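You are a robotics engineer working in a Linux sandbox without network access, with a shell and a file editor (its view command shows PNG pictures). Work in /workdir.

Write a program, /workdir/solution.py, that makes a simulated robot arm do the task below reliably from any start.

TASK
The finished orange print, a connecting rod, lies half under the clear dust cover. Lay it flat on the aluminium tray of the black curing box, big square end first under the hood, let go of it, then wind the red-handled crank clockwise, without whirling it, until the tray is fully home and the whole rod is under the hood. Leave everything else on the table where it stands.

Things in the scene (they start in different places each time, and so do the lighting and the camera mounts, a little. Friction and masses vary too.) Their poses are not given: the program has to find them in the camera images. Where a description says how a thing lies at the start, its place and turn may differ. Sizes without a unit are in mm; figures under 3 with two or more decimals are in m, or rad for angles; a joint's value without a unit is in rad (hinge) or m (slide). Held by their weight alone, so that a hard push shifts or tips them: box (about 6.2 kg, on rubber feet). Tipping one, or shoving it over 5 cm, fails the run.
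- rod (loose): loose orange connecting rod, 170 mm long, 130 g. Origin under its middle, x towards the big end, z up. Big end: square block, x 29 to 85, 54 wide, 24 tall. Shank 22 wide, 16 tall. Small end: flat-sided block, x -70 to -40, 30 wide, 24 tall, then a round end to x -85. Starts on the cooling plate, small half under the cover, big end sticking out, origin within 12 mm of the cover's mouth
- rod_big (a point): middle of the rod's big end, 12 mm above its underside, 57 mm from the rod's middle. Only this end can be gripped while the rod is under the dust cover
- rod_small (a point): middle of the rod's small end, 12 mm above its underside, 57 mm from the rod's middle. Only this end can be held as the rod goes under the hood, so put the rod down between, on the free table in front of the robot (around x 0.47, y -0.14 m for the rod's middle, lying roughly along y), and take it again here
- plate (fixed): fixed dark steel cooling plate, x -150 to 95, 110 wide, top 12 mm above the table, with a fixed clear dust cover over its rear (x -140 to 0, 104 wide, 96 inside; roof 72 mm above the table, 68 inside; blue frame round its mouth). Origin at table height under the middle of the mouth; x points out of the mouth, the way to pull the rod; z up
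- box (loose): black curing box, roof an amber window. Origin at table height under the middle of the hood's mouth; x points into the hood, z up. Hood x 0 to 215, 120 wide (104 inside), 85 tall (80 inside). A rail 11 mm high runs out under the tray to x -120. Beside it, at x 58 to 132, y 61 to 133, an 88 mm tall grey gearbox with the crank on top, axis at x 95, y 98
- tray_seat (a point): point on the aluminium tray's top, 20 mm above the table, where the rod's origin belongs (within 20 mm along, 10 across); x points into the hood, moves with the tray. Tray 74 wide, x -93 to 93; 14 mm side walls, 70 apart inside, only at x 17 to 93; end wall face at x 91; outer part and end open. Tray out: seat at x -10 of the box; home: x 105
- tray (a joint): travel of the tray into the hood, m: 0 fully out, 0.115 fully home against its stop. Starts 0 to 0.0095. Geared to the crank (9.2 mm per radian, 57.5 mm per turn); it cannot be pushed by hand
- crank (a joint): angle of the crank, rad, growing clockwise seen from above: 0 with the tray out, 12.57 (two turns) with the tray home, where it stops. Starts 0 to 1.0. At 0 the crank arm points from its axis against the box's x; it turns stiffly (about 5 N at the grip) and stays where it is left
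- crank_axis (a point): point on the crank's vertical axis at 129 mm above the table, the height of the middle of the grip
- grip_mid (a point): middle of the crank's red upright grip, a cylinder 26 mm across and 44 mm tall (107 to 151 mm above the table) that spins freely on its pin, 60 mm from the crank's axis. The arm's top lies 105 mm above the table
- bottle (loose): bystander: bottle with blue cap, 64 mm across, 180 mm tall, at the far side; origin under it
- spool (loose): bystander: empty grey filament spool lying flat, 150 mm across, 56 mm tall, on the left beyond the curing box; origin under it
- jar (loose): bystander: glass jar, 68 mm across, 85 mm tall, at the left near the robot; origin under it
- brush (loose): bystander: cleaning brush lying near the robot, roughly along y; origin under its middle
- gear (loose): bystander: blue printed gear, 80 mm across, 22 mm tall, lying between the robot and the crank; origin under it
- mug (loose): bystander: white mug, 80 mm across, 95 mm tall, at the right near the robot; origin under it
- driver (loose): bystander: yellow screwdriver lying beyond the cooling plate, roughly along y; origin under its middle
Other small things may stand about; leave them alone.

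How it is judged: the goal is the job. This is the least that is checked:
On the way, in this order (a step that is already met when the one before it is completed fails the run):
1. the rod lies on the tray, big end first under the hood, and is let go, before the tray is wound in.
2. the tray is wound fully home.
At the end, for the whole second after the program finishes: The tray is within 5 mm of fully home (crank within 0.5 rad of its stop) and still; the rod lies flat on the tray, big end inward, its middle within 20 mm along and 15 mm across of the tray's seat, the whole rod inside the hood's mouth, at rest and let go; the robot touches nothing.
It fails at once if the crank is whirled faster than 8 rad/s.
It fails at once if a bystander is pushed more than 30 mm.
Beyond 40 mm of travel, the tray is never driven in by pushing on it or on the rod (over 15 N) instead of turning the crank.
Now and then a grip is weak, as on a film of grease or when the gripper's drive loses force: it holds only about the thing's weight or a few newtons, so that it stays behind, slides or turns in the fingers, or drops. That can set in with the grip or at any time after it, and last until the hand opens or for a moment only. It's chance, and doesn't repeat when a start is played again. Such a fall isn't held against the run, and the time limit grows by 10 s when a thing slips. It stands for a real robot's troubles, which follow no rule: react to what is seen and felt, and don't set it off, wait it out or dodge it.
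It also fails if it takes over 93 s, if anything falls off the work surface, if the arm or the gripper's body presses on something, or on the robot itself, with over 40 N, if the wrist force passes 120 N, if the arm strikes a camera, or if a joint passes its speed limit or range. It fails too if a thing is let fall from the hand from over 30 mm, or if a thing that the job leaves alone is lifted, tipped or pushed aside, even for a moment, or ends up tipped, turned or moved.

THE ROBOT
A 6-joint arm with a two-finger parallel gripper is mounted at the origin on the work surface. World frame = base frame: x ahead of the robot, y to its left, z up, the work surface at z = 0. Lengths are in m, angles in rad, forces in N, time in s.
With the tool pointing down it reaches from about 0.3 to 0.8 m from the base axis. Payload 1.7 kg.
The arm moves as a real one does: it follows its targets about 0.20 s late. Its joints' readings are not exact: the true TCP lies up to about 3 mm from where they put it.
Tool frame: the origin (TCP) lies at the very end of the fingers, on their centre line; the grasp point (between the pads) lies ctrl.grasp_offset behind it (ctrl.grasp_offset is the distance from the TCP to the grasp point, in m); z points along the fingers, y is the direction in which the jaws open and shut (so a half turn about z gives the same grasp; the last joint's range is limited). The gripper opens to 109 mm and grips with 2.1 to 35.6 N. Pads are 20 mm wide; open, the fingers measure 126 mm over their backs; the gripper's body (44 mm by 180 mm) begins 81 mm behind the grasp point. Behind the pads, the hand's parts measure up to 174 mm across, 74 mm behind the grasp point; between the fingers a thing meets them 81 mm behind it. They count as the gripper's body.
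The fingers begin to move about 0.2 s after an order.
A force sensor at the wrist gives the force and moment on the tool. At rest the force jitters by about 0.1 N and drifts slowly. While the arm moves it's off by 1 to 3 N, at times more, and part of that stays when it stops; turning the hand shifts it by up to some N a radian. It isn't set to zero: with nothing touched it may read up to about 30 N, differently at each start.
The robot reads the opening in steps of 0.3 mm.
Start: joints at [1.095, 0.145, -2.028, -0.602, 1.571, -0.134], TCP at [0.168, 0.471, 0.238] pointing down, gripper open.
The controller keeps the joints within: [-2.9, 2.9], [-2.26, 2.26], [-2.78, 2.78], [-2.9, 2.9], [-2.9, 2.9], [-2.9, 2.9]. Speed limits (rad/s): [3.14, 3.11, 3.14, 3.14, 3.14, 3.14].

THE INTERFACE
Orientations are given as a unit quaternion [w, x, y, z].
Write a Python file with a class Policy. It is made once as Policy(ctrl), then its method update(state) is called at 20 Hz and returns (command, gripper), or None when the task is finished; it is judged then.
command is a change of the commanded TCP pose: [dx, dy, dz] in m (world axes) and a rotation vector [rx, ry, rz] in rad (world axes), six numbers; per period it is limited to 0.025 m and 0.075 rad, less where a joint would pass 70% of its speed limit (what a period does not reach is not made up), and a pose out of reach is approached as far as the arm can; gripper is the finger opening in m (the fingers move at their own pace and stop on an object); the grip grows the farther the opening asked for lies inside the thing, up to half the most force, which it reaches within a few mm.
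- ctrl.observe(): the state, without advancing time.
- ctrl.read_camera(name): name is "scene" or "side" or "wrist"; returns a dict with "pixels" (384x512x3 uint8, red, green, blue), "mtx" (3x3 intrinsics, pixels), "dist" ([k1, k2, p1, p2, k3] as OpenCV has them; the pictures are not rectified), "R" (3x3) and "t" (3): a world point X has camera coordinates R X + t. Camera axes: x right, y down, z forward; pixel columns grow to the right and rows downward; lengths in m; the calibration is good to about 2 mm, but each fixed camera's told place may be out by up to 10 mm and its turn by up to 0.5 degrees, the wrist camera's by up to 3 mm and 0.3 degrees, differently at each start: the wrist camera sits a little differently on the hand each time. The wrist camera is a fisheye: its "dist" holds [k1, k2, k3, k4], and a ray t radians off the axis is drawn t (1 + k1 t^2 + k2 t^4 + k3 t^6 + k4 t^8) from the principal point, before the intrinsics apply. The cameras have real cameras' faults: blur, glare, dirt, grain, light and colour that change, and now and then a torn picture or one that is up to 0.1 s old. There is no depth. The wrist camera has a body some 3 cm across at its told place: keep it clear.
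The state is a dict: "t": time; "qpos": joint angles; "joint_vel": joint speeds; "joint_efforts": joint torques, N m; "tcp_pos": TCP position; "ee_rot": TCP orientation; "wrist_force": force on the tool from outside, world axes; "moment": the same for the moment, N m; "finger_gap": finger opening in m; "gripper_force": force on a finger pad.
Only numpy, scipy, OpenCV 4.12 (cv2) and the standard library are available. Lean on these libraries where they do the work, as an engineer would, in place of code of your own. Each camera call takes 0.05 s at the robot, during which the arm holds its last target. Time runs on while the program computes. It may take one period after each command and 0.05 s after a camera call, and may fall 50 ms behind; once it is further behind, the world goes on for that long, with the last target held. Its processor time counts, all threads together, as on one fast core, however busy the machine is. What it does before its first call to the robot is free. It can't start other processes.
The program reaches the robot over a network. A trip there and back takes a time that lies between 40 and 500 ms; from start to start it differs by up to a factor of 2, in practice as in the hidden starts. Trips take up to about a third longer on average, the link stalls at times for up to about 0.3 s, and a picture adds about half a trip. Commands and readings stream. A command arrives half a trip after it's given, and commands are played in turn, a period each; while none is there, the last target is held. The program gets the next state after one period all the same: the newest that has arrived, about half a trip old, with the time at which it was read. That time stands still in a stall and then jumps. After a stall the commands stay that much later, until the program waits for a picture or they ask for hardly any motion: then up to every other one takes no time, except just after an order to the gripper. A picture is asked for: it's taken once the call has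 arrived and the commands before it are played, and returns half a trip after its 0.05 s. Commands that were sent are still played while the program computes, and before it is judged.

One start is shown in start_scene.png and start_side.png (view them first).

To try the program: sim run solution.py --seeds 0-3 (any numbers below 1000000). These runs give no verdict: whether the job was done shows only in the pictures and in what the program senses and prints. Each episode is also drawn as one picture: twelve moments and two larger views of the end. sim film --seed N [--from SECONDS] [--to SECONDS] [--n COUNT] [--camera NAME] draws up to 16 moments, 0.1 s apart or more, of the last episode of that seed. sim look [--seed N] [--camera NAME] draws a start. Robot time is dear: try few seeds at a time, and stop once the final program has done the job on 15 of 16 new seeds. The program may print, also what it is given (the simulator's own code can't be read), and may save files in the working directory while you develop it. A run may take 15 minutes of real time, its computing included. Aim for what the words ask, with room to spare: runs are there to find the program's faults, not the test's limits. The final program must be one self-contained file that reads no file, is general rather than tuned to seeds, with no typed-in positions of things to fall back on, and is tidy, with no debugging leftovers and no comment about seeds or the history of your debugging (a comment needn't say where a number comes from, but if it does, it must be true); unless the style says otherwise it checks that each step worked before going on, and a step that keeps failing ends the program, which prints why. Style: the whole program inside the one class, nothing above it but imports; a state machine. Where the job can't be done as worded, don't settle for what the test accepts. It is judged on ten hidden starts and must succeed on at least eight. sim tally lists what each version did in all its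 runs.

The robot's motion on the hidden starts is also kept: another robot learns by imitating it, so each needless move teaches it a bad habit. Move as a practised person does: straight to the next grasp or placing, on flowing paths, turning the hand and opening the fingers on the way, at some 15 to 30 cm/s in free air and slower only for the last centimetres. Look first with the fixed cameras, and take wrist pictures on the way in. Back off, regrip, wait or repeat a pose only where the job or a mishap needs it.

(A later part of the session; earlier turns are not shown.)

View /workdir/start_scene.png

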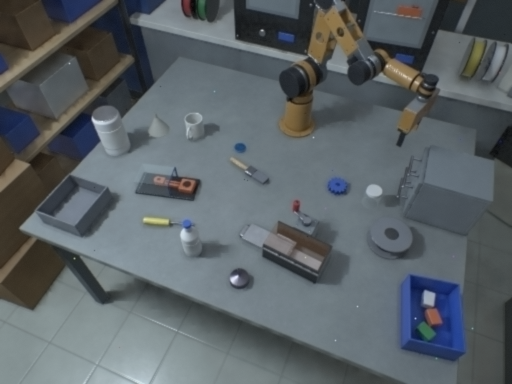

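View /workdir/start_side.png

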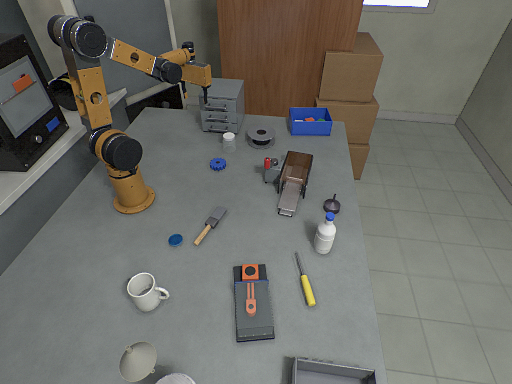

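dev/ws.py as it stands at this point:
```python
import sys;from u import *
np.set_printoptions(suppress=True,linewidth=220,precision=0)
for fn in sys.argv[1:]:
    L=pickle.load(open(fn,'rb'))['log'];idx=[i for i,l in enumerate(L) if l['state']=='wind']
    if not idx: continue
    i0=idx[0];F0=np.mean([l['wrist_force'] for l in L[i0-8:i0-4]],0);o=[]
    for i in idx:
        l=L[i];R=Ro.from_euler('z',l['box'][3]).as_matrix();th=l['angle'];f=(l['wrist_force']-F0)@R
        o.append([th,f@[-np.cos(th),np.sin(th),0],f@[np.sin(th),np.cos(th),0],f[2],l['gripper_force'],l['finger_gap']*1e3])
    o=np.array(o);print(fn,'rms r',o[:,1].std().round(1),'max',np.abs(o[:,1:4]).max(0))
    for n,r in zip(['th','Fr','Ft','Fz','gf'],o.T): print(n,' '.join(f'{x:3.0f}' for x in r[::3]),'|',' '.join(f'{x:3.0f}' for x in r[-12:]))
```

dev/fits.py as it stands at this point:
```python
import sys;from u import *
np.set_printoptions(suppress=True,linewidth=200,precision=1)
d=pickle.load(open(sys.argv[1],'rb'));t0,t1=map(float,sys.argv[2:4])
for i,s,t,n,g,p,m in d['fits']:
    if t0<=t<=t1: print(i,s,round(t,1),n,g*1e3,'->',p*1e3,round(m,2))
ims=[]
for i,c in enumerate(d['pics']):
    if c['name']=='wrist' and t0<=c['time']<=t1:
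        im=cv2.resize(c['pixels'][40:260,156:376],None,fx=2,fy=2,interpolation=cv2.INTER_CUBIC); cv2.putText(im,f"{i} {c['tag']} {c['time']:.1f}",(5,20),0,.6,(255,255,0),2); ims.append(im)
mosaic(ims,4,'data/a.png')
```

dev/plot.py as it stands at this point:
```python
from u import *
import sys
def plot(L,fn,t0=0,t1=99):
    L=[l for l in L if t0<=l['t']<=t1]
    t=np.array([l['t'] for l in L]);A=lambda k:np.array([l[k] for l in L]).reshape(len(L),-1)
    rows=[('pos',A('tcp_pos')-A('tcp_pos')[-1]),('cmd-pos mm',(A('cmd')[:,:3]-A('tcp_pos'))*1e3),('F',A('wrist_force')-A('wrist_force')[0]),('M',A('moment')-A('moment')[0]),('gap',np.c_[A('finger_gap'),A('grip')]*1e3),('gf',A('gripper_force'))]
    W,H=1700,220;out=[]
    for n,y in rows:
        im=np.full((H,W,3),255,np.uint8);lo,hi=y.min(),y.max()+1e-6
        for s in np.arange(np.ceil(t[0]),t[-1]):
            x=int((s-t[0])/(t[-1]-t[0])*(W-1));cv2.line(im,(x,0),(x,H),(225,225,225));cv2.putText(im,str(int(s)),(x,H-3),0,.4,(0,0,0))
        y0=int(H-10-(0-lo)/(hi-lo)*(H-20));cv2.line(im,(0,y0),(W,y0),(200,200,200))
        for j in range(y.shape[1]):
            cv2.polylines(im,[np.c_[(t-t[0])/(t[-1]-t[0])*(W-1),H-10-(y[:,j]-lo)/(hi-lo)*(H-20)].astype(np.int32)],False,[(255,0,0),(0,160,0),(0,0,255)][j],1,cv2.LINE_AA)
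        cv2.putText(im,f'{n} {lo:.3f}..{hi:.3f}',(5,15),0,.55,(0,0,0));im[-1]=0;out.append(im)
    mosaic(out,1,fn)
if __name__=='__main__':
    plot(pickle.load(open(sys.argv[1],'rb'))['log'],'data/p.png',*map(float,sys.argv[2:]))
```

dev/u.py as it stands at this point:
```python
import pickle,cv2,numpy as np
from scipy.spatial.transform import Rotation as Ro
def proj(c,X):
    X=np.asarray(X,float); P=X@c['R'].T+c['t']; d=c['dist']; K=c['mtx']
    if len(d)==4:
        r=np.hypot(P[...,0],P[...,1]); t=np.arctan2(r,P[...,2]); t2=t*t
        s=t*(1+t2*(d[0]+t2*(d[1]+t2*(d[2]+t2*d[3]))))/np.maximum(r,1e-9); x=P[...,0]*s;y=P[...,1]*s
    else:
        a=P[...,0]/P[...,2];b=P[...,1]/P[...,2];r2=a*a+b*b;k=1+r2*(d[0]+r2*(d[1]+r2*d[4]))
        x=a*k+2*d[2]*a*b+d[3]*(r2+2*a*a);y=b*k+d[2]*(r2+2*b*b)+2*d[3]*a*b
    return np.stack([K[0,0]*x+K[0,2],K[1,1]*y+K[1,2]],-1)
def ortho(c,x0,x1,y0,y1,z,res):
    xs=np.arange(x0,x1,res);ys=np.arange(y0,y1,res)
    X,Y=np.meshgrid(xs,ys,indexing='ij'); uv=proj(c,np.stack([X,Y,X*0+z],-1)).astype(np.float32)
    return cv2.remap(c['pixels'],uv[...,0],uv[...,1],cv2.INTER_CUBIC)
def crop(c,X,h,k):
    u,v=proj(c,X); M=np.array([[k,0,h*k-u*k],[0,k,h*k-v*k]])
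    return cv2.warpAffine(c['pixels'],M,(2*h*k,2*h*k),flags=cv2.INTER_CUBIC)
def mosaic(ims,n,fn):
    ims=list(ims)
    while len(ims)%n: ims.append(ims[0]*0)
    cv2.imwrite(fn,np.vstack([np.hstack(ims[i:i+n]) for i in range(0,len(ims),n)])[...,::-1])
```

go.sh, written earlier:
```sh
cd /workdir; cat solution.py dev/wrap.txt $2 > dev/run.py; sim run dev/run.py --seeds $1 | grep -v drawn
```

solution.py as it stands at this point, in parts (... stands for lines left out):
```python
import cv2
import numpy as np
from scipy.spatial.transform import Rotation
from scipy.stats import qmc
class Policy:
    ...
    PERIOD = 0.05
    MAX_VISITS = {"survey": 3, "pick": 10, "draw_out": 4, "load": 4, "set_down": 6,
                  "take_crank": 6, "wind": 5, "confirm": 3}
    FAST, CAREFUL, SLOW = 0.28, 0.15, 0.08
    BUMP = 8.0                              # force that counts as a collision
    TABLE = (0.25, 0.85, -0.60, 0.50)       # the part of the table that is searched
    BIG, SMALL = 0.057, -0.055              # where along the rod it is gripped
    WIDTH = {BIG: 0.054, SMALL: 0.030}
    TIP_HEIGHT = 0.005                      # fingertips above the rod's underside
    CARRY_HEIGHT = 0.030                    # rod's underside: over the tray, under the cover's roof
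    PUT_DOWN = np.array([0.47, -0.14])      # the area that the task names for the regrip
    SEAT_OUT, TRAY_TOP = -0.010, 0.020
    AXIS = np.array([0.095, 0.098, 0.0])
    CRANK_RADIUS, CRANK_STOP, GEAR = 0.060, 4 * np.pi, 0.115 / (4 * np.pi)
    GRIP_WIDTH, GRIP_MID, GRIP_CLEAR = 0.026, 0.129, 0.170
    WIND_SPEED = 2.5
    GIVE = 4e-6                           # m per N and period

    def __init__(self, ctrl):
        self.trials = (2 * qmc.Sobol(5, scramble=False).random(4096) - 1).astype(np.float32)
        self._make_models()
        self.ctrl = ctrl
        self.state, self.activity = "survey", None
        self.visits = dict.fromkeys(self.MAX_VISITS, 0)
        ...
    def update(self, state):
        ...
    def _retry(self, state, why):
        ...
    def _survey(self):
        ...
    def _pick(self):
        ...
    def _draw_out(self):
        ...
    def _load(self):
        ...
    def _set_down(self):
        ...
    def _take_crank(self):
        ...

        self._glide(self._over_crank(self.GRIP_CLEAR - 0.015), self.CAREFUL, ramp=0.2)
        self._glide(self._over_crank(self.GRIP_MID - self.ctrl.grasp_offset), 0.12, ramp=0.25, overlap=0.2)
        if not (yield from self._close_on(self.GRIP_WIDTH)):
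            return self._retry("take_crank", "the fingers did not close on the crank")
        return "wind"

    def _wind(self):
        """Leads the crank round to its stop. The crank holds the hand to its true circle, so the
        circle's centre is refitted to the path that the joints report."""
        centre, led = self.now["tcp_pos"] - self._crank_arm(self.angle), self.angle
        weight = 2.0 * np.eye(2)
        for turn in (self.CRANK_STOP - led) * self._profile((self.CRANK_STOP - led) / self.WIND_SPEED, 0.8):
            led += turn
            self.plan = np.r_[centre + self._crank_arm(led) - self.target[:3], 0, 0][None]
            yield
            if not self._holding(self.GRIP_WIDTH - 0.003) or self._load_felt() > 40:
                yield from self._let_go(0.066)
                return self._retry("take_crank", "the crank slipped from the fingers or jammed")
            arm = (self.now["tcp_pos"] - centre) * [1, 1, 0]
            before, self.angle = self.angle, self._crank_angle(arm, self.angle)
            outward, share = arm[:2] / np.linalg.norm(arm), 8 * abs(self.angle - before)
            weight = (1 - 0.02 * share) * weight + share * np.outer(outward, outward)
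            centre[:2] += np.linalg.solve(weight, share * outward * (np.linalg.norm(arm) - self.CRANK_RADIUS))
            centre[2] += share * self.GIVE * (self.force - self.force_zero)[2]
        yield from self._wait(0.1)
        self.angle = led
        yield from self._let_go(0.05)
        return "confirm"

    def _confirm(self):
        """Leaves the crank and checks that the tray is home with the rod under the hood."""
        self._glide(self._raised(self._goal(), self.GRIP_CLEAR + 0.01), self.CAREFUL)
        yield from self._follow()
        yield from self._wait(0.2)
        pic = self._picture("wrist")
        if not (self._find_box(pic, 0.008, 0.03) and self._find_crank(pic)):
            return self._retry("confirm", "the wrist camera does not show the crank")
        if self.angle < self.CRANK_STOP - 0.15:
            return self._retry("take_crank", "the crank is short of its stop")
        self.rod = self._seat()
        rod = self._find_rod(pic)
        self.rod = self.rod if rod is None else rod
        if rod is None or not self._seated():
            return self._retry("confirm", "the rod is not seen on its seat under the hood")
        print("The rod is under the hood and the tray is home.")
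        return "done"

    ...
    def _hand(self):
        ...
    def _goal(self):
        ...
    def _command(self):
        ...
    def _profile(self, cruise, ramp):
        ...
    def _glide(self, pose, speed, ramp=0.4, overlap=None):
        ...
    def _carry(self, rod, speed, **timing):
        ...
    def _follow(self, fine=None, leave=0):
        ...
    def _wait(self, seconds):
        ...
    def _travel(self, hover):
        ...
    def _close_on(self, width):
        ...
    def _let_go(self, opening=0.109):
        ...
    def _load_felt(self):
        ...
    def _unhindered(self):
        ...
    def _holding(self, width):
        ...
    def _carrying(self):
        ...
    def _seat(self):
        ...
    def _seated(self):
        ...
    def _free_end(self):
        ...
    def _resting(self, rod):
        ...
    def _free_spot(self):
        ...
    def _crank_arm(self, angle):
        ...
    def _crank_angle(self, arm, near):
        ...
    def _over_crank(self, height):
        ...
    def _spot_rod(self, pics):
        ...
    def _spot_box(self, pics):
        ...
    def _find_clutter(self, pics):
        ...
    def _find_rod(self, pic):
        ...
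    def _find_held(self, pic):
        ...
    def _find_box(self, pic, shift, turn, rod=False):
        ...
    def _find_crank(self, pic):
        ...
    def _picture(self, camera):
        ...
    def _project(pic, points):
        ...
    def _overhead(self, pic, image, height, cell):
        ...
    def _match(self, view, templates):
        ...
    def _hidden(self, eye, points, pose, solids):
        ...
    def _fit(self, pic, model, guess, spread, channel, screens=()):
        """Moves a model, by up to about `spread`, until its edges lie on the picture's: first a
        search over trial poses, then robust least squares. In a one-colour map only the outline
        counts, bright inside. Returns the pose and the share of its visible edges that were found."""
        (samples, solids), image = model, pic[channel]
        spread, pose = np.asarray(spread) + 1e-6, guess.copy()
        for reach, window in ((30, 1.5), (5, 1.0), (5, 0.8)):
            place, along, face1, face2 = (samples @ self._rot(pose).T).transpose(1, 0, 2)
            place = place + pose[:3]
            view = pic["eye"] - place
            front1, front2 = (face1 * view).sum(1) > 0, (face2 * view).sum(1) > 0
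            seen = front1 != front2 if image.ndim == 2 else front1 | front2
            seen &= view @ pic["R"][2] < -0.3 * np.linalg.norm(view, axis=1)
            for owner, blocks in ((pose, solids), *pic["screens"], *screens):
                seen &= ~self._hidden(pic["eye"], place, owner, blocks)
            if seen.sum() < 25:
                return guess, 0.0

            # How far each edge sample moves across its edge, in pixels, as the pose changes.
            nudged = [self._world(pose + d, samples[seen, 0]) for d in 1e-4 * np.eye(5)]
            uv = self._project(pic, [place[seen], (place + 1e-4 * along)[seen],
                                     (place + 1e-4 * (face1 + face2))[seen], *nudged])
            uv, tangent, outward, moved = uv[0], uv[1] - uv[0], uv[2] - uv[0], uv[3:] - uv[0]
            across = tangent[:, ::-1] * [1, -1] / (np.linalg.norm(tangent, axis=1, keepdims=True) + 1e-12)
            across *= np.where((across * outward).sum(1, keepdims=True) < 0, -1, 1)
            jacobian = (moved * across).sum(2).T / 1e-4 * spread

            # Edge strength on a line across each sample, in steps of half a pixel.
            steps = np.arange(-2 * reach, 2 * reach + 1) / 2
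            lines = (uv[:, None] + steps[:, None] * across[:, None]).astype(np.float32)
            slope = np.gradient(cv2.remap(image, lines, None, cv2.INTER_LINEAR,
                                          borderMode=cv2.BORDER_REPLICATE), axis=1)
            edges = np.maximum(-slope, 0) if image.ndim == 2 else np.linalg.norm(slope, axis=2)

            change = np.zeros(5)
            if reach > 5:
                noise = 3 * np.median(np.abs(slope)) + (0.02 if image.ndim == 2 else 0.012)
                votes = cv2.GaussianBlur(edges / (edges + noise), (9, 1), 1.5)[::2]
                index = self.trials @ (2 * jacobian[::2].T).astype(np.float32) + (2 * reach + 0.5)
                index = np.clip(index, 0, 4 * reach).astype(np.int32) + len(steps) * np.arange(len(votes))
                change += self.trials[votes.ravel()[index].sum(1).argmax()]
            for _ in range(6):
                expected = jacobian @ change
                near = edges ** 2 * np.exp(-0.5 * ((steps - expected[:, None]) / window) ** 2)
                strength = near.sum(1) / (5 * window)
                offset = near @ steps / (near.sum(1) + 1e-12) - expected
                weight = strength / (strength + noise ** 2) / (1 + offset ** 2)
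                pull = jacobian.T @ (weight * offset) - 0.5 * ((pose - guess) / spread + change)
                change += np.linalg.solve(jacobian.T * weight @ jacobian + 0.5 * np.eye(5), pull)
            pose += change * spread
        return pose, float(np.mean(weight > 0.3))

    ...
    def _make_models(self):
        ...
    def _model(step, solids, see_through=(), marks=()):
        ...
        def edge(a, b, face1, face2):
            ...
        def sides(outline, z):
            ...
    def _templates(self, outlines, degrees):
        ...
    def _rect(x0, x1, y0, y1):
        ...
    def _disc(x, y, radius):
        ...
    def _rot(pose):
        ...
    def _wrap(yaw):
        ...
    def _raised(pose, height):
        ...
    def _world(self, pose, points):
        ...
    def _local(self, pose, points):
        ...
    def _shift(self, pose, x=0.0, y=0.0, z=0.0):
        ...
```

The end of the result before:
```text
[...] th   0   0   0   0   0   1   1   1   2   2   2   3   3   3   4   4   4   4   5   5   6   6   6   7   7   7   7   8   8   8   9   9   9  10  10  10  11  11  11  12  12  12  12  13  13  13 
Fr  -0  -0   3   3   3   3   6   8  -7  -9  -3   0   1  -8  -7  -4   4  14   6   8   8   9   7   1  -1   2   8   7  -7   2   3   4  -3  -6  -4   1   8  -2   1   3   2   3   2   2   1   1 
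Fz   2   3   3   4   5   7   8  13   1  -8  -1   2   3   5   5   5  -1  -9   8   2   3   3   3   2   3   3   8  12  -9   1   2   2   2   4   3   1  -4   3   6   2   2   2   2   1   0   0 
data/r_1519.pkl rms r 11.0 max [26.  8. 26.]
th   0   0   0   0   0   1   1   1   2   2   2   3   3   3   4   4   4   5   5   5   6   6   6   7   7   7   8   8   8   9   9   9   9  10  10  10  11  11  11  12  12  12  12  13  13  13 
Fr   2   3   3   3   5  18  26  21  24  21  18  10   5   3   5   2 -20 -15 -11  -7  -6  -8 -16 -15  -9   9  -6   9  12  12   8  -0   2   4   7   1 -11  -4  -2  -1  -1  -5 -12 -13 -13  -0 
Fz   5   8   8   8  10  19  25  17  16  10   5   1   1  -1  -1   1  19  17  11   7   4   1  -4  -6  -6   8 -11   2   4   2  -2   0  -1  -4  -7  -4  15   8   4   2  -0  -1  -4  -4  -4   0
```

```bash
cd /workdir; python3 - <<'E'
s=open('solution.py').read()
a=s.index('    def _wind'); b=s.index('    def _confirm')
s=s[:a]+'''    def _wind(self):
        """Leads the crank round to its stop, on a circle that slowly gives way to forces across it."""
        self._find_crank(self._picture("wrist"))        # closing the jaws turns the crank a little
        centre = self.now["tcp_pos"] - self._crank_arm(self.angle)
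        led, widening = self.angle, 0.0
        for turn in (self.CRANK_STOP - led) * self._profile((self.CRANK_STOP - led) / self.WIND_SPEED, 0.8):
            led += turn
            scale = 1 + widening + self.SHRINK * (turn / self.PERIOD) ** 2
            self.plan = np.r_[centre + scale * self._crank_arm(led) - self.target[:3], 0, 0][None]
            yield
            if not self._holding(self.GRIP_WIDTH - 0.003) or self._load_felt() > 45:
                yield from self._let_go(0.066)
                return self._retry("take_crank", "the crank slipped from the fingers or jammed")
            before, self.angle = self.angle, self._crank_angle(self.now["tcp_pos"] - centre, self.angle)
            give = self.GIVE * abs(self.angle - before) * (self.now["wrist_force"] - self.force_zero)
            outward = self._crank_arm(self.angle) / self.CRANK_RADIUS
            centre += 1.5 * (give @ outward) * outward + [0, 0, give[2]]
            widening += give @ outward / self.CRANK_RADIUS
        yield from self._wait(0.1)
        self.angle = led
        yield from self._let_go(0.05)
        return "confirm"

'''+s[b:]
import re
s=re.sub(r"    WIND_SPEED = 2.5\n.*\n","    WIND_SPEED = 2.3                        # rad/s\n    SHRINK = 0.004                          # share by which the arm cuts a circle, per (rad/s)^2\n    GIVE = 2.4e-5                           # m per N and radian wound\n",s)
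s=s.replace("(0.02 if image.ndim == 2 else 0.012)","0.012")
open('solution.py','w').write(s)
E
bash dev/go.sh 0-2; python3 dev/ws.py data/r_1356.pkl data/r_1177.pkl data/r_1519.pkl| grep -vE "^gf"; for f in 1356 1177 1519; do python3 dev/fits.py data/r_$f.pkl 10 40; done; python3 dev/plot.py data/r_1177.pkl 3 18
```

View /workdir/data/p.png

```text
seed 0: ran (25.97 s, 0.09 s of it while the program computed)
  peaks (forces smoothed over 0.04 s; joint_speed as a share of its limit): {'wrist_N': 20.84, 'joint_speed': 0.3}
  printed:
    The rod is under the hood and the tray is home.
    survey@0.0 pick@0.4 draw_out@5.6 pick@8.1 load@10.6 take_crank@14.0 wind@16.9 confirm@23.4 done@24.4
    angle-stop -0.019 rod-seat [-0.0007 -0.0002  0.    ] aim -0.0014
    /workdir/data/r_1356.pkl
seed 1: ran (25.91 s, 0.06 s of it while the program computed)
  peaks (forces smoothed over 0.04 s; joint_speed as a share of its limit): {'wrist_N': 36.88, 'joint_speed': 0.29}
  printed:
    The rod is under the hood and the tray is home.
    survey@0.0 pick@0.4 draw_out@5.7 pick@8.1 load@10.6 take_crank@14.1 wind@16.8 confirm@23.5 done@24.5
    angle-stop 0.012 rod-seat [-0.0008 -0.0018  0.    ] aim 0.0015
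    /workdir/data/r_1177.pkl
seed 2: ran (27.19 s, 0.05 s of it while the program computed)
  peaks (forces smoothed over 0.04 s; joint_speed as a share of its limit): {'wrist_N': 33.78, 'joint_speed': 0.25}
  printed:
    The rod is under the hood and the tray is home.
    survey@0.0 pick@0.5 draw_out@6.1 pick@8.9 load@11.5 take_crank@15.0 wind@17.9 confirm@24.7 done@25.7
    angle-stop -0.006 rod-seat [-0.0023 -0.0026  0.    ] aim -0.001
    /workdir/data/r_1519.pkl
3 run
data/r_1356.pkl rms r 6.5 max [17.  7. 19.]
th   1   1   1   1   1   1   1   2   2   3   3   3   4   4   4   5   5   5   6   6   6   7   7   7   8   8   8   9   9   9  10  10  10  11  11  11  12  12  12  12  13  13  13 |  12  12  12  13  13  13  13  13  13  13  13  13
Fr   5   5   5   4   2   5  12  13  11   9  -2  -1   2   5 -12  -9  -2   0   1  -5  -7  -2   8   2   3   8   6   7  -4  -3  -1   7   4  -5  -1  -0  -3  -2  -1 -10 -11 -11  -9 |  -8 -10 -11 -11 -11 -10 -11 -11 -11 -11  -9   0
Ft   3   3   3  -3  -5  -5  -4  -5  -7  -5  -5  -6  -5  -5  -5  -5  -4  -5  -5  -4  -6  -6  -5  -4  -5  -6  -6  -6  -4  -5  -6  -6  -6  -6  -5  -5  -4  -5  -5  -5  -3  -4  -1 |  -5  -5  -5  -2  -3  -3  -4  -4  -4  -4  -1  -0
Fz   6   6   6   4   2   1   7   7   4   3   3   2   1  -3  13  11   5   3   1  -0  -1  -0   9   4  -1  -0   0  -0   1   1  -1  -6  -7   9   4   2  -1  -0  -1  -5  -6  -6  -2 |  -4  -5  -5  -5  -6  -5  -6  -6  -6  -6  -2   0
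data/r_1177.pkl rms r 10.3 max [25.  8. 27.]
th   0   0   0   0   0   1   1   1   2   2   2   3   3   3   4   4   4   5   5   5   6   6   6   7   7   7   8   8   8   9   9  10  10  10  11  11  11  12  12  12  12  13  13  13 |  12  12  12  13  13  13  13  13  13  13  13  13
Fr   1   2   2  -2  -6  -3   7  24  21  23  21  19  17   5   5   5   5 -16 -16  -9  -7  -7  -9 -17 -14  -8  10   0  11  12  11   2   1   3   8  11 -10  -3  -0   0  -2  -4  -4  -4 |  -1  -2  -3  -4  -4  -4  -4  -4  -4  -4  -4   0
Ft   3   5   5  -5  -5  -5  -7  -6  -7  -6  -6  -5  -5  -5  -5  -4  -4  -6  -5  -5  -6  -5  -6  -5  -5  -5  -6  -4  -6  -6  -5  -6  -4  -6  -3  -5  -5  -4  -4  -5  -5  -5  -5  -5 |  -5  -5  -5  -5  -5  -5  -5  -5  -5  -5  -5  -0
Fz   5   7   7   4   3   4  11  24  16  17  13   6   2   1  -1  -2  -3  12  16  11   7   3   0  -6  -8  -3   9  -4   4   3   1   0   0  -1  -5  -8  14   8   4   2   0  -2  -1  -1 |   1   0  -1  -2  -2  -2  -2  -1  -1  -1  -1   0
data/r_1519.pkl rms r 8.9 max [21.  7. 24.]
th   0   0   0   0   1   1   1   1   1   2   2   2   3   3   3   4   4   4   5   5   6   6   6   7   7   7   8   8   8   9   9   9  10  10  10  11  11  11  12  12  12  13  13  13 |  12  12  12  12  13  13  13  13  13  13  13  13
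Fr   2   4   4   3   2  15  21   6  14  19  17  16   5   4   4   3  -3 -12  -8  -5  -4  -5 -13 -11  -5  12  -5   8   9  10   2   0   1   5  13  -3   2   2   2   2  -7 -10 -11 -11 |  -1  -7  -9 -10 -10 -11 -11 -11 -11 -11 -11   0
Ft   4   4   5   2  -5  -5  -5  -5  -6  -6  -6  -5  -5  -5  -5  -5  -5  -6  -4  -7  -5  -5  -4  -4  -5  -6  -6  -5  -5  -5  -5  -4  -6  -5  -5  -5  -5  -5  -6  -5  -5  -3  -4  -4 |  -5  -5  -5  -5  -3  -3  -3  -4  -4  -4  -4  -0
Fz   4   7   8   8   9  18  23   5  11  13   9   5   2   2   1   1   0  16  12   9   6   4  -1  -4  -1  12  -7   4   4   1   0   2  -1  -3  -9  12   6   5   3   2  -0  -2  -2  -2 |   1  -0  -0  -1  -2  -2  -2  -2  -2  -2  -2   0
5 load 12.1 rod_model [ 564.4   28.8   32.7 1338.8   -2.1] -> [ 565.    29.1   31.4 1353.9   42.4] 0.93
5 load 12.1 box [ 591.1  131.8    0.  1333.8   -0. ] -> [ 590.5  132.6    0.5 1328.9   -0. ] 0.68
6 take_crank 15.5 box [ 590.5  132.6    0.  1328.9   -0. ] -> [ 592.1  131.6    0.3 1334.    -0. ] 0.78
6 take_crank 15.5 grip_model [464.3 222.5   0.    0.    0. ] -> [464.  217.9  -0.    0.    0. ] 1.0
6 take_crank 15.5 rod_model [ 589.6  128.7   20.  1328.9    0. ] -> [ 590.4  127.8   20.7 1334.6    0. ] 0.85
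6 take_crank 15.5 rod_model [ 590.4  127.8   20.  1334.6    0. ] -> [ 590.5  127.7   20.7 1334.4    0. ] 0.85
7 wind 16.9 grip_model [464.8 221.3   0.    0.    0. ] -> [464.8 221.3   0.    0.    0. ] 0.0
8 confirm 24.4 box [ 592.1  131.6    0.  1334.    -0. ] -> [ 591.6  131.4    0.1 1328.4   -0. ] 0.87
8 confirm 24.4 grip_model [507.5 188.3   0.    0.    0. ] -> [505.5 186.6  -0.   -0.    0. ] 1.0
8 confirm 24.4 rod_model [ 616.8  233.1   20.  1328.4    0. ] -> [ 616.8  232.4   19.7 1328.5    0. ] 0.68
8 confirm 24.4 rod_model [ 616.8  232.4   20.  1328.5    0. ] -> [ 616.8  232.4   19.7 1328.5    0. ] 0.68
5 load 12.3 rod_model [ 667.5   18.5   32.6 1803.1   -0.4] -> [ 666.    18.7   31.2 1799.9   44.1] 0.93
5 load 12.3 box [ 645.4  124.6    0.  1803.5   -0. ] -> [ 644.7  125.     0.4 1796.2   -0. ] 0.71
6 take_crank 15.5 box [ 644.7  125.     0.  1796.2   -0. ] -> [ 646.9  124.1    0.2 1800.8   -0. ] 0.8
6 take_crank 15.5 grip_model [518.3 135.4   0.    0.    0. ] -> [522.4 132.8  -0.    0.    0. ] 1.0
6 take_crank 15.5 rod_model [ 646.6  116.7   20.  1796.2    0. ] -> [ 654.5  115.5   10.3 1791.6    0. ] 0.96
6 take_crank 15.5 rod_model [ 654.5  115.5   20.  1791.6    0. ] -> [ 654.6  115.4   10.2 1792.     0. ] 0.96
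7 wind 16.8 grip_model [520.  135.1   0.    0.    0. ] -> [521.7 132.8  -0.    0.    0. ] 1.0
8 confirm 24.5 box [ 646.9  124.1    0.  1800.8   -0. ] -> [ 646.8  124.2    0.1 1795.2   -0. ] 0.75
8 confirm 24.5 grip_model [540.9 136.    0.    0.    0. ] -> [543.2 134.3  -0.   -0.    0. ] 1.0
8 confirm 24.5 rod_model [ 623.4  226.7   20.  1795.2    0. ] -> [ 625.3  226.3   17.3 1787.7    0. ] 0.88
8 confirm 24.5 rod_model [ 625.3  226.3   20.  1787.7    0. ] -> [ 625.3  226.3   17.3 1787.7    0. ] 0.88
5 load 13.2 rod_model [ 566.6   30.3   31.6 1368.9   -1.9] -> [ 566.9   30.2   29.  1381.4   49.1] 0.92
5 load 13.2 box [ 589.7  136.8   -0.  1369.1    0. ] -> [ 590.5  135.9   -0.  1355.6    0. ] 0.7
6 take_crank 16.4 box [ 590.5  135.9   -0.  1355.6    0. ] -> [ 591.4  135.8    0.2 1367.4   -0. ] 0.69
6 take_crank 16.4 grip_model [478.4 200.8   0.    0.    0. ] -> [477.3 199.9  -0.    0.   -0. ] 1.0
6 take_crank 16.4 rod_model [ 588.9  128.5   20.  1355.6    0. ] -> [ 594.9  124.8   11.4 1353.6    0. ] 0.95
6 take_crank 16.4 rod_model [ 594.9  124.8   20.  1353.6    0. ] -> [ 594.9  124.8   11.4 1353.3    0. ] 0.95
7 wind 17.9 grip_model [476.1 202.6   0.    0.    0. ] -> [476.1 202.6   0.    0.    0. ] 0.0
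8 confirm 25.7 box [ 591.4  135.8    0.  1367.4   -0. ] -> [ 591.7  136.5    0.1 1365.7   -0. ] 0.74
8 confirm 25.7 grip_model [505.5 190.3   0.    0.    0. ] -> [502.9 188.9  -0.    0.   -0. ] 1.0
8 confirm 25.7 rod_model [ 613.1  239.3   20.  1365.7    0. ] -> [ 615.1  236.5   17.5 1347.9    0. ] 0.87
8 confirm 25.7 rod_model [ 615.1  236.5   20.  1347.9    0. ] -> [ 615.1  236.5   17.5 1348.     0. ] 0.87
```

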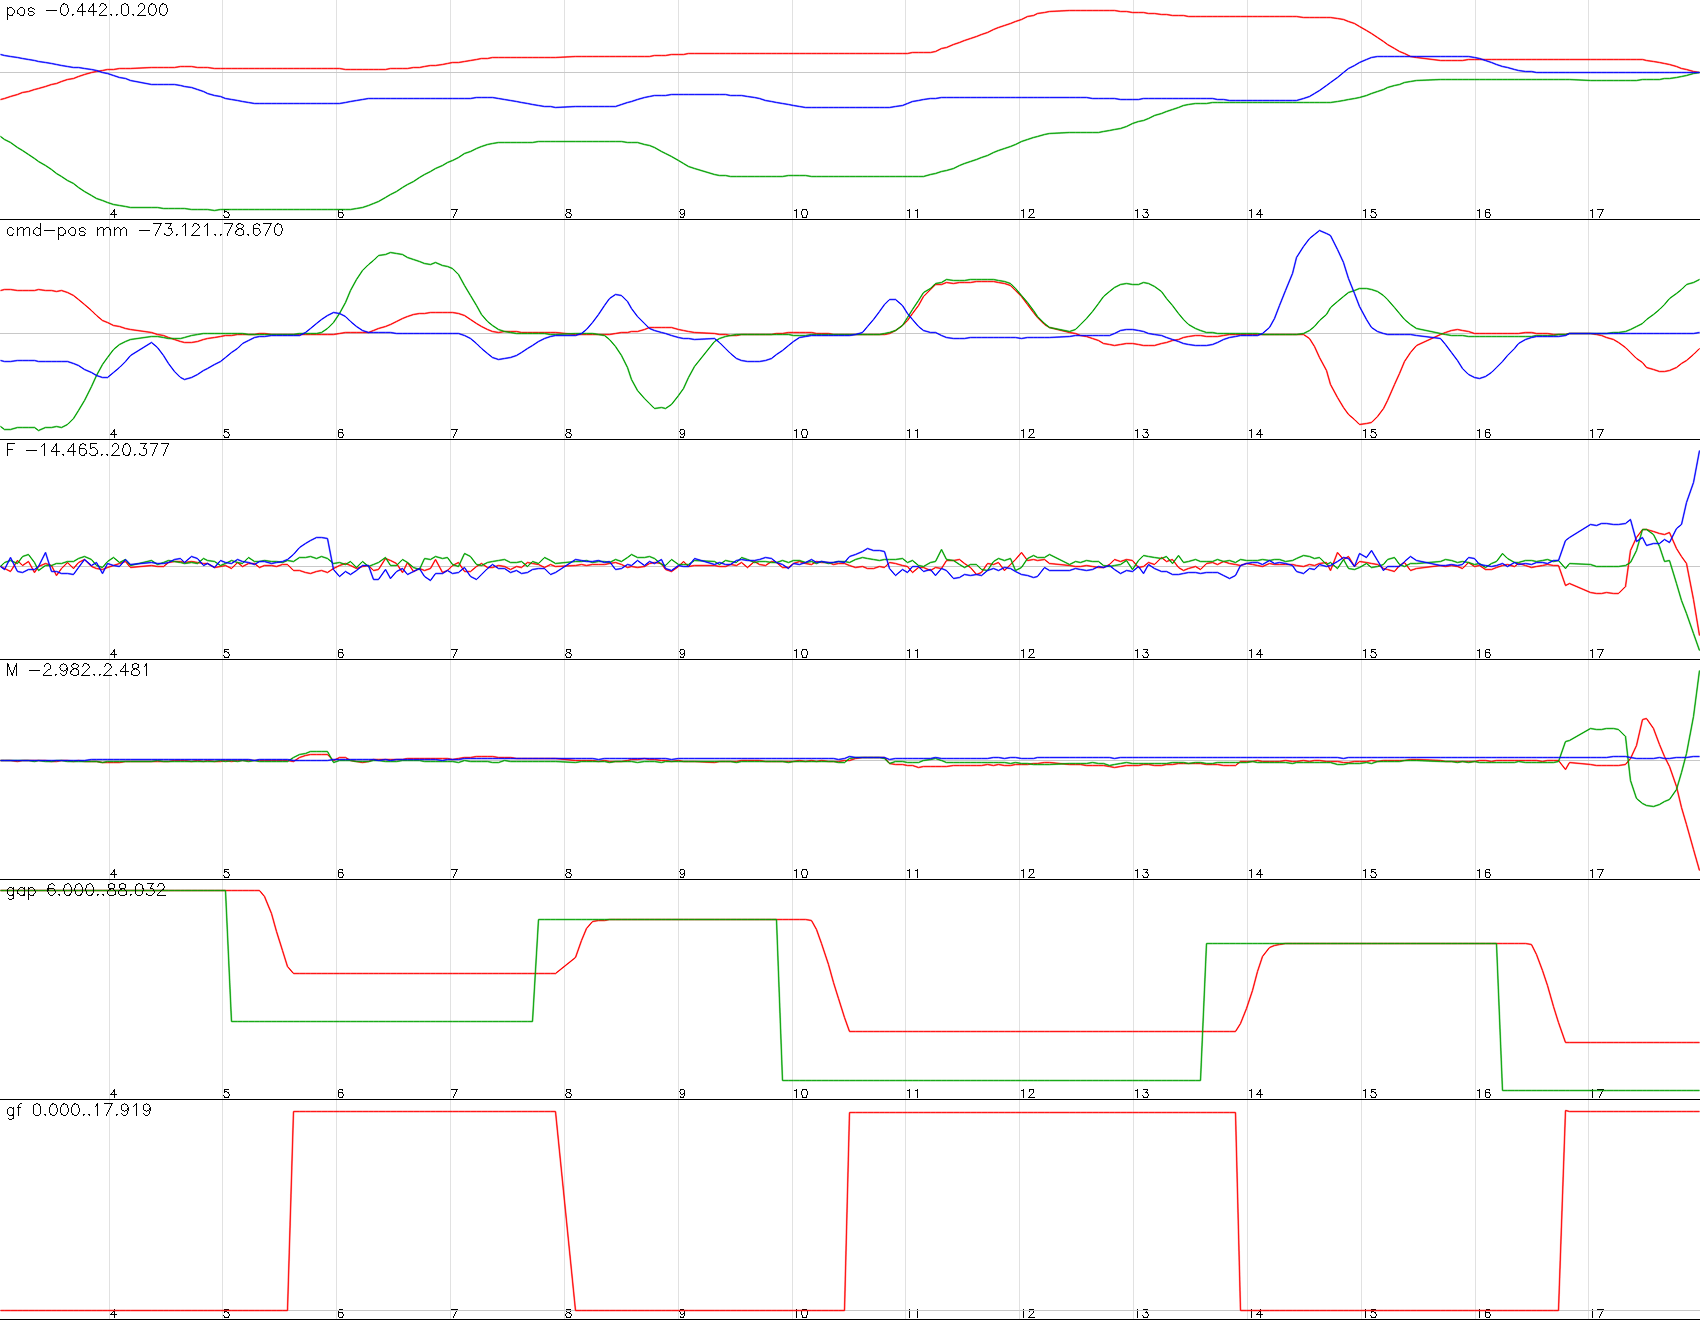

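```bash
cd /workdir; cat > dev/hub.py <<'E'
import sys;sys.path[:0]=['dev','.']
from u import *
from solution import Policy
from scipy.optimize import least_squares
np.set_printoptions(suppress=True,linewidth=200,precision=1)
class C:
    grasp_offset=.0115
    def read_camera(s,n): return dict(s.p)
c=C();p=Policy(c)
def load(d,i):
    c.p=d['pics'][i];p.mount=d['mount'];p.now={'finger_gap':c.p['gap']};return p._picture(c.p['name'])
if __name__=='__main__':
  hub=p._model(.004,[],[],marks=[(p._disc(0,0,15),108),(p._disc(0,0,15),108)])
  top=p._model(.004,[],[],marks=[(p._disc(0,0,6),152),(p._disc(0,0,6),152)])
  ims=[]
  for fn in sys.argv[1:]:
    d=pickle.load(open(fn,'rb'));B=[f[5] for f in d['fits'] if f[1]=='load' and f[3]=='box'][-1]*[1,1,0,1,0];print(fn)
    W=[l for l in d['log'] if l['state']=='wind']
    P=np.array([l['cmd'][:3] for l in W[-60:-8]]);cc=least_squares(lambda c:np.linalg.norm(P[:,:2]-c[:2],axis=1)-c[2],[*P[:,:2].mean(0),.06]).x
    p.box=B;print(' end centre',p._local(B,np.r_[cc[:2],0])*1e3,'hand at grip',p._local(B,W[0]['tcp_pos'])*1e3,p._local(B,W[0]['cmd'][:3])*1e3)
    for i,q in enumerate(d['pics']):
        if q['tag'] in('take_crank','wind','confirm'):
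            pic=load(d,i);ax=np.r_[p._world(B,p.AXIS),0,0]
            h,m=p._fit(pic,hub,ax,[.006,.006,0,0,0],'colour');F={f[3]:f for f in d['fits'] if f[0]==i}
            g,mg=p._fit(pic,top,F['grip_model'][5],[.004,.004,0,0,0],'red')
            print(' ',q['tag'],'hub',p._local(B,h[:3])[:2]*1e3,round(m,2),'boxaxis',p._local(B,p._world(F['box'][5],p.AXIS))[:2]*1e3 if 'box' in F else '','grip',p._local(B,F['grip_model'][5][:3])[:2]*1e3,'pin',p._local(B,g[:3])[:2]*1e3,round(mg,2),'hand',p._local(B,pic['hand'][:3])*1e3)
            X=p._world(B,[.06,.11,.13]);im=crop(q,X,40,7);u0=proj(q,X)
            for P_ in (p._world(h,hub[0][:,0]),p._world(F['grip_model'][5],p.grip_model[0][:,0])[p.grip_model[0][:,1,2]==0]):
                for u in (proj(q,P_)-u0)*7+280: cv2.circle(im,tuple(int(x) for x in u),1,(0,255,0),-1)
            ims.append(im)
  mosaic(ims,3,'data/a.png')
E
python3 dev/hub.py data/r_1356.pkl data/r_1177.pkl data/r_1519.pkl
```

View /workdir/data/a.png

```text
data/r_1356.pkl
 end centre [95.4 98.7  0. ] hand at grip [ 54.8 142.9 119.2] [ 54.9 142.9 119.2]
  take_crank hub [93.1 98.1] 0.83 boxaxis [93.9 96.8] grip [ 52.5 143.3] pin [ 54.6 143.4] 1.0 hand [ 52.4 137.1 171.6]
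  wind hub [93.3 97.5] 0.79 boxaxis  grip [ 56.  143.3] pin [ 52.2 142.2] 1.0 hand [ 54.8 142.9 119.2]
  confirm hub [93.2 97.9] 0.92 boxaxis [94.1 96.6] grip [32.  95.5] pin [33.8 95.8] 1.0 hand [ 34.8  99.1 178.5]
data/r_1177.pkl
 end centre [95.9 94.7  0. ] hand at grip [ 37.4 114.8 119.2] [ 37.4 114.8 119.2]
  take_crank hub [93.3 97.1] 0.92 boxaxis [93.2 96.5] grip [ 34.9 117.5] pin [ 37.2 117. ] 1.0 hand [ 36.3 114.3 170.5]
  wind hub [93.5 97.1] 0.96 boxaxis  grip [ 35.1 118.1] pin [ 36.  117.2] 1.0 hand [ 37.4 114.7 119.2]
  confirm hub [93.5 97.3] 0.96 boxaxis [93.9 96.1] grip [31.8 96.9] pin [33.9 96.7] 1.0 hand [ 35.2  94.6 179.1]
data/r_1519.pkl
 end centre [ 95.8 100.1   0. ] hand at grip [ 40.3 124.4 119.1] [ 40.3 124.4 119.1]
  take_crank hub [94.7 97.9] 0.92 boxaxis [94.  98.2] grip [ 38.4 124.2] pin [ 40. 124.] 1.0 hand [ 39.6 121.3 171.5]
  wind hub [94.6 98.6] 0.83 boxaxis  grip [ 40.8 126. ] pin [ 39.2 123.7] 1.0 hand [ 40.3 124.3 119. ]
  confirm hub [94.8 99.3] 1.0 boxaxis [94.9 97.9] grip [33.1 96.9] pin [34.9 96.8] 1.0 hand [ 35.   99.8 179.2]
```

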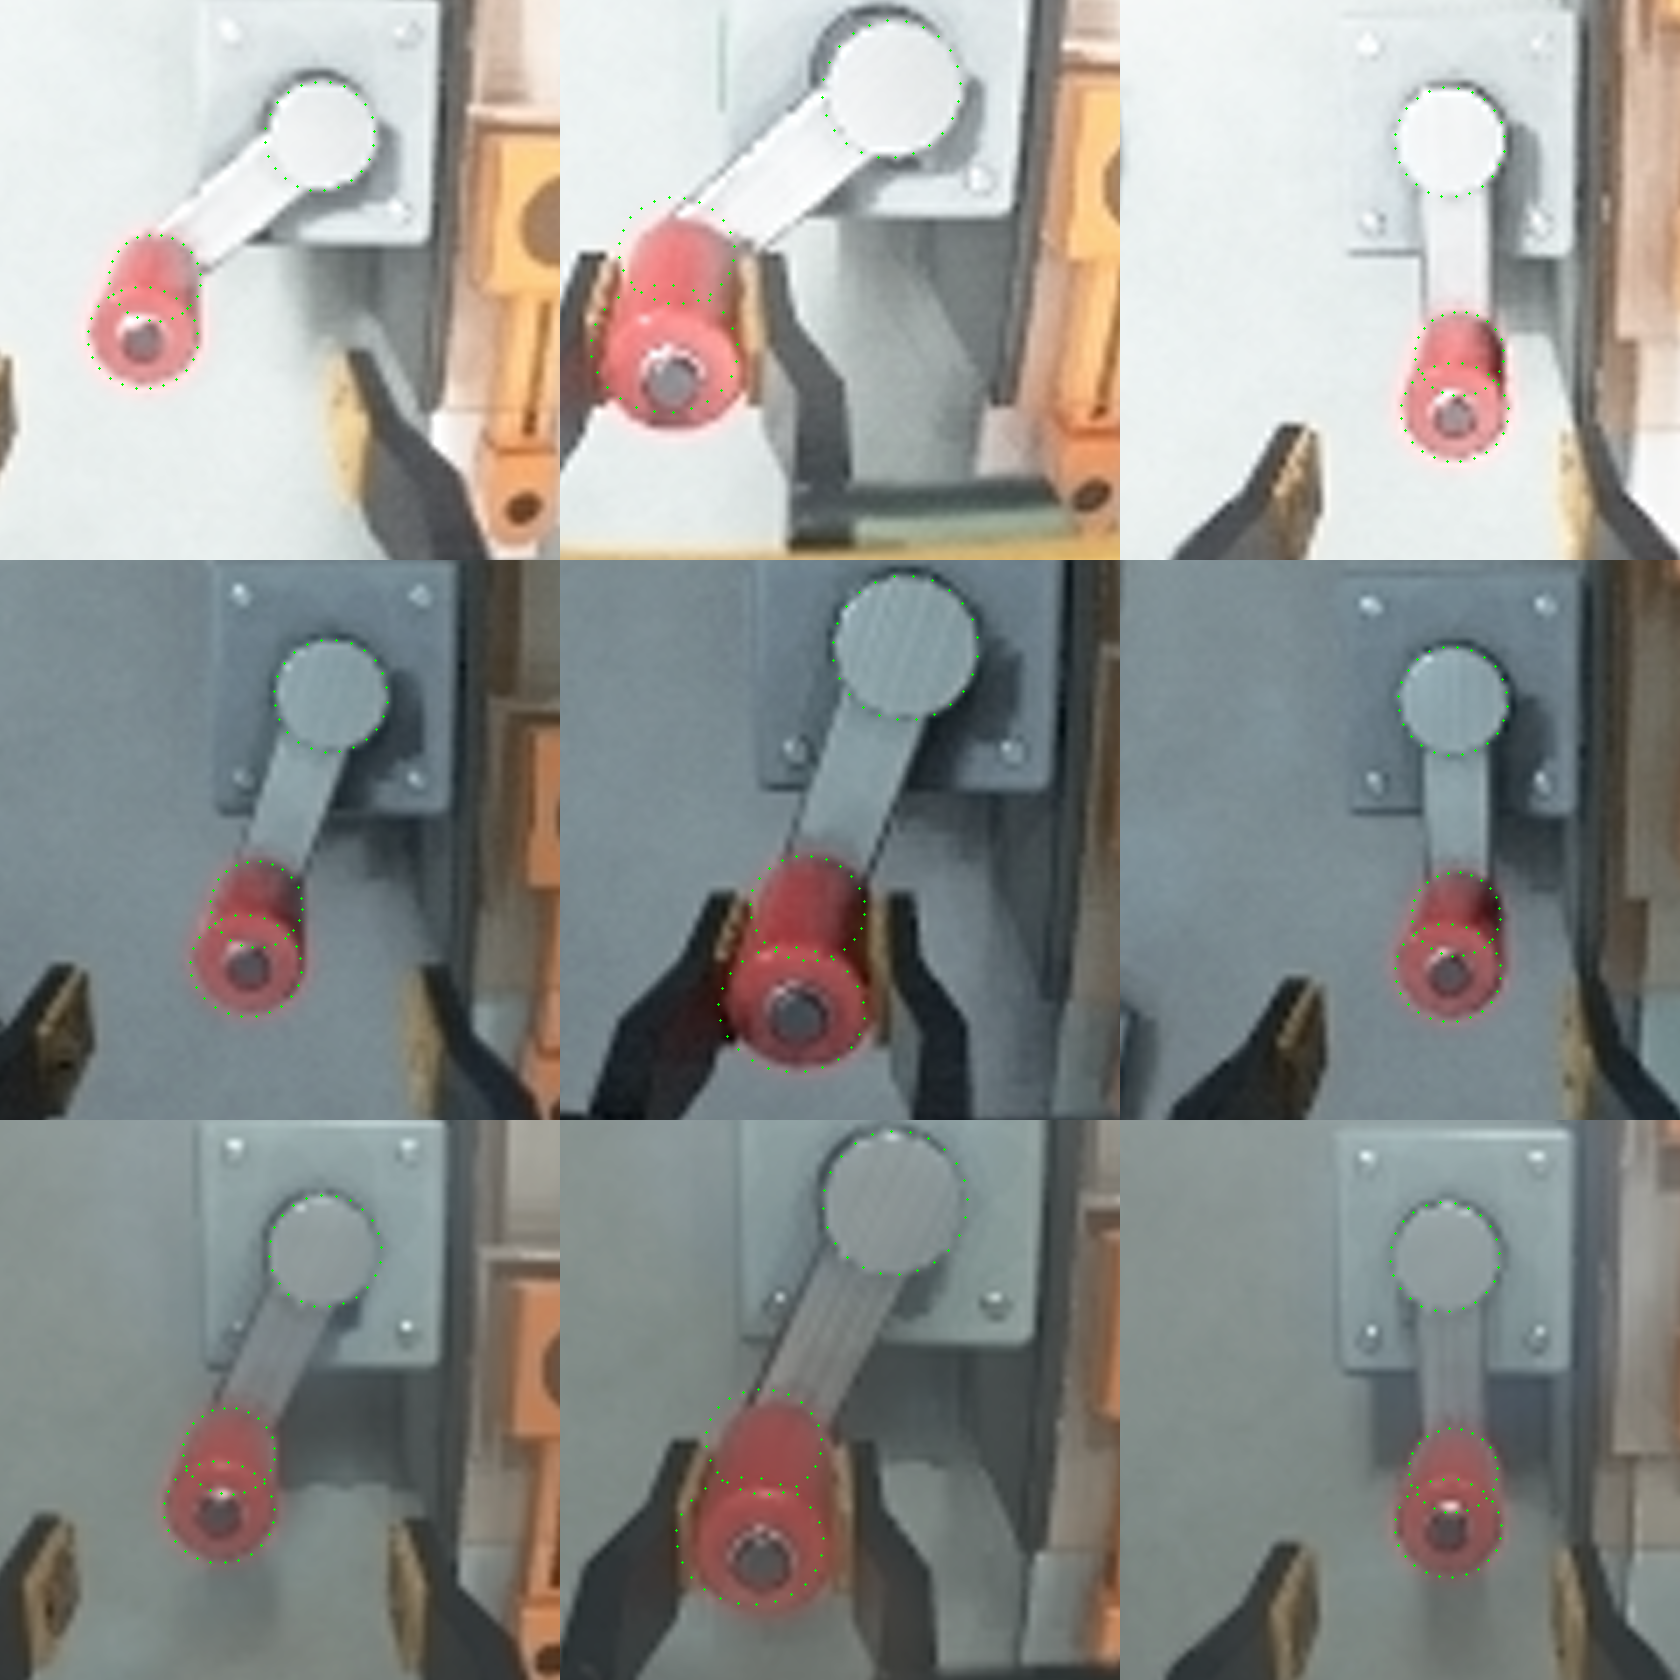

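```bash
cd /workdir; cat > dev/mom.py <<'E'
import sys;from u import *
for fn in sys.argv[1:]:
    L=pickle.load(open(fn,'rb'))['log'];idx=[i for i,l in enumerate(L) if l['state']=='load'];i0=idx[0]
    def m(l):
        R=Ro.from_quat(l['ee_rot'],scalar_first=True).as_matrix();return -l['moment']@R[:,1]
    m0=np.mean([m(l) for l in L[i0-8:i0-3]]);print(fn,'turn',round(L[idx[-1]]['cmd'][3]-L[i0]['cmd'][3],2))
    print(' m',' '.join(f'{100*(m(l)-m0):3.0f}' for l in L[i0-8:idx[-1]+8]))
    print(' z',' '.join(f'{1e3*l["tcp_pos"][2]:3.0f}' for l in L[i0-8:idx[-1]+8]))
    print('gf',' '.join(f'{l["gripper_force"]:3.0f}' for l in L[i0-8:idx[-1]+8]))
E
python3 dev/mom.py data/r_1356.pkl data/r_1177.pkl data/r_1519.pkl
```

```text
data/r_1356.pkl turn -0.19
 m  -0   0  -0   0  -0  -1  -2  -4  -8 -10 -10 -11 -10 -11  -4   9   9   9   9   7  15  15  11  12   9  10   8   7   7   5   5   6   5   4   2   2   1  -1  -1   2   3   4   4   5   6   8   8   7   6   5   6   4   5   4   3   3   4   3   2   1  -1  -1   1   0   3  -6  -6  -5  -4  -5  -5  -5  -5  -4  -5  -6  -5  -6  -6
 z   6   6   6   6   6   6   6   6   6   6   6   6   6   6   6   8  11  15  21  26  31  33  34  34  34  35  36  37  38  38  38  38  38  38  38  38  38  38  38  37  36  36  36  36  36  36  36  36  36  36  36  36  36  36  36  36  36  36  36  36  35  34  33  31  29  27  27  27  27  27  27  27  27  27  27  27  27  27  28
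gf   0   0   0   0   0   0   1  18  18  18  18  18  18  18  18  18  18  18  18  18  18  18  18  18  18  18  18  18  18  18  18  18  18  18  18  18  18  18  18  18  18  18  18  18  18  18  18  18  18  18  18  18  18  18  18  18  18  18  18  18  18  18  18  18  18  18  18  18  18   0   0   0   0   0   0   0   0   0   0
data/r_1177.pkl turn 0.11
 m  -0   0  -0   0   0   1  -0  -3  -9 -11 -11 -10 -11  -9   8  11  10  11  11  18  16  15  14  14  14  12  11  11  12  11  12  10  11  11  11  12  11  11  10   8   7   6   6  10  10  11  11  12  12  12  17  18  15  13  12  11  11  11  11  12  10   9   7   6   7   7   8   9  10  10  11  11  12  -0   0   0  -0   0   0   0   0  -1   1
 z   6   6   6   6   6   6   6   6   6   6   6   6   6   6   7   9  13  19  25  30  33  34  34  37  38  39  39  38  38  38  38  38  38  38  38  38  38  38  38  38  38  38  38  37  37  37  36  36  36  36  36  35  33  32  32  33  34  35  35  35  36  36  36  36  35  35  35  35  34  33  30  29  28  28  28  28  28  28  27  27  27  27  28
gf   0   0   0   0   0   0   0  18  18  18  18  18  18  18  18  18  18  18  18  18  18  18  18  18  18  18  18  18  18  18  18  18  18  18  18  18  18  18  18  18  18  18  18  18  18  18  18  18  18  18  18  18  18  18  18  18  18  18  18  18  18  18  18  18  18  18  18  18  18  18  18  18  18   0   0   0   0   0   0   0   0   0   0
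data/r_1519.pkl turn 0.05
 m  -1  -0  -0   0   1  -0  10  -4  -7  -9  -9  -9  -9 -10  -4  11  11  11  10  14  15  16  15  14  13  11  10  10   9  10   9  10   9  10   8   9   9   8   6   3   3   3   9   9  10  10  11  12  13  14  15  13  12  11  10   8  10  10   8   8   7   6   5   5   5   7   8   5   4  -3   0  -0   0  -0  -1  -1  -1   0  -0  -1   0
 z   6   6   6   6   6   6   6   6   6   6   6   6   6   6   6   8  11  16  23  28  32  35  36  36  36  35  35  34  34  35  36  36  37  37  37  37  37  37  37  37  37  37  36  36  36  36  36  36  36  36  36  36  36  36  36  36  36  36  36  36  36  36  35  35  34  32  29  28  27  27  27  27  27  27  27  27  27  27  27  27  27
gf   0   0   0   0   0   0   0  18  18  18  18  18  18  18  18  18  18  18  18  18  18  18  18  18  18  18  18  18  18  18  18  18  18  18  18  18  18  18  18  18  18  18  18  18  18  18  18  18  18  18  18  18  18  18  18  18  18  18  18  18  18  18  18  18  18  18  18  18  18  18  18   0   0   0   0   0   0   0   0   0   0
```

```bash
cd /workdir; cat > dev/mom2.py <<'E'
import sys;from u import *
for fn in sys.argv[1:]:
    L=pickle.load(open(fn,'rb'))['log'];idx=[i for i,l in enumerate(L) if l['state']=='load'];i0=idx[0]
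    Rm=lambda l:Ro.from_quat(l['ee_rot'],scalar_first=True).as_matrix()
    m=lambda l:-l['moment']@Rm(l)[:,1]
    m0=np.mean([m(l) for l in L[i0-8:i0-3]]);S=L[i0-2:idx[-1]];S=[l for a,l in zip(S,S[1:]) if l['t']>a['t']+.02]
    t=np.array([l['t'] for l in S]);P=np.array([l['tcp_pos'] for l in S]);V=np.diff(P,axis=0)/np.diff(t)[:,None];A=np.diff(V,axis=0)/((t[2:]-t[:-2])/2)[:,None]
    S=S[1:-1];ax=np.array([a@Rm(l)[:,0] for a,l in zip(A,S)]);M=np.array([m(l)-m0 for l in S]);yaw=np.array([np.arctan2(Rm(l)[1,0],Rm(l)[0,0]) for l in S]);yaw-=yaw[0]
    k=np.array([l['tcp_pos'][2]>.012 for l in S]);k[-6:]=0
    X=np.c_[ax*0+1,ax,A[:,2],yaw];c=np.linalg.lstsq(X[k],M[k],rcond=None)[0];print(fn,c.round(3),(M-X@c)[k].std().round(4))
    print(' '.join(f'{100*x:3.0f}' for x in M+0.1*ax))
E
python3 dev/mom2.py data/r_*.pkl
```

```text
data/r_1177.pkl [ 0.113  0.102  0.011 -0.039] 0.0076
 -9 -11 -11 -10 -11 -10   8  10   8  11  13  24  22  19  16  16  16  14  12  11  12  12  12  10  11  11  11  12  11  10   9   6   4   3   3   9  10  11  12  14  15  16  23  23  18  15  13  12  11  11  11  11   9   7   4   2   2   2   5   7   9  10  11  11  12  -0
data/r_1356.pkl [0.081 0.087 0.015 0.249] 0.0085
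 -8  -9 -10 -11 -10 -11  -4   9   8   9   9  10  22  22  15  15  12  11   9   8   7   6   6   6   5   4   1  -1  -3  -7  -5  -1   3   4   5   7   9  12  13  12   9   7   7   4   5   4   3   3   3   1  -1  -4  -6  -6  -3  -2   3  -5  -6  -5  -4  -5
data/r_1519.pkl [ 0.097  0.092  0.016 -0.035] 0.0056
 -7  -9  -9  -9  -9 -10  -4  11  10  11  10  19  23  24  22  20  17  13  11  10   9  10   9  10   9  10   9   9   8   5   2  -2  -3  -2   6   9  10  11  13  15  17  19  19  17  15  12  11   9  10  10   8   6   4   2  -0  -0   1   4   7   5   5  -4   0  -0
```

```bash
cd /workdir; cat > dev/cal.py <<'E'
from hub import *
S=[]
for fn in ('1356','1177','1519'):
    d=pickle.load(open(f'data/r_{fn}.pkl','rb'))
    for f in d['fits']:
        if f[1]=='load' and f[3]=='rod_model': S.append((load(d,f[0]),f[4]))
rect,disc=p._rect,p._disc
for ins,br,sz,sx,sr,sw in [(.3,18.1,0,-65,7.5,11),(.3,18.1,4,-65,7.5,11),(.3,18.1,0,-66,7.5,11),(.3,18.1,0,-64,7.5,11),(.5,18,0,-65,7.5,11),(.5,18,4,-65,7.5,11),(.5,18,4,-65,8,11),(.7,18,4,-65,8,11)]:
    se=np.vstack([disc(-70, 0, 15)[6:19], [[-0.04, -0.015], [-0.04, 0.015]]])
    m=p._model(.004,[(rect(29+ins,85-ins,ins-27,27-ins),0,24),(rect(-40,29,-sw,sw),sz,sz+16)],[(se,0,24)],marks=[(disc(57,0,br),24),(disc(sx,0,sr),24)])
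    print(ins,br,sz,sx,sr,*[((p._fit(pic,m,g,[.015,.015,.01,.05,.1],'orange')[0]-g)*1e3)[[2,4]] for pic,g in S])
E
python3 dev/cal.py
```

```text
0.3 18.1 0 -65 7.5 [-1.2 44.5] [-1.3 44.6] [-2.7 51. ]
0.3 18.1 4 -65 7.5 [-1.3 45. ] [-1.4 43.7] [-2.7 50.6]
0.3 18.1 0 -66 7.5 [-1.8 40.9] [-1.9 40.2] [-3.2 48.3]
0.3 18.1 0 -64 7.5 [-0.7 47.9] [-0.7 48.3] [-2.1 52.8]
0.5 18 0 -65 7.5 [-1.  34.4] [-1.1 35.6] [-2.4 42.1]
0.5 18 4 -65 7.5 [-1.1 34.5] [-1.2 34.5] [-2.5 41.8]
0.5 18 4 -65 8 [-1.1 31.1] [-1.2 31. ] [-2.5 38.8]
0.7 18 4 -65 8 [-0.9 22.8] [-1.  23.9] [-2.3 31.2]
```

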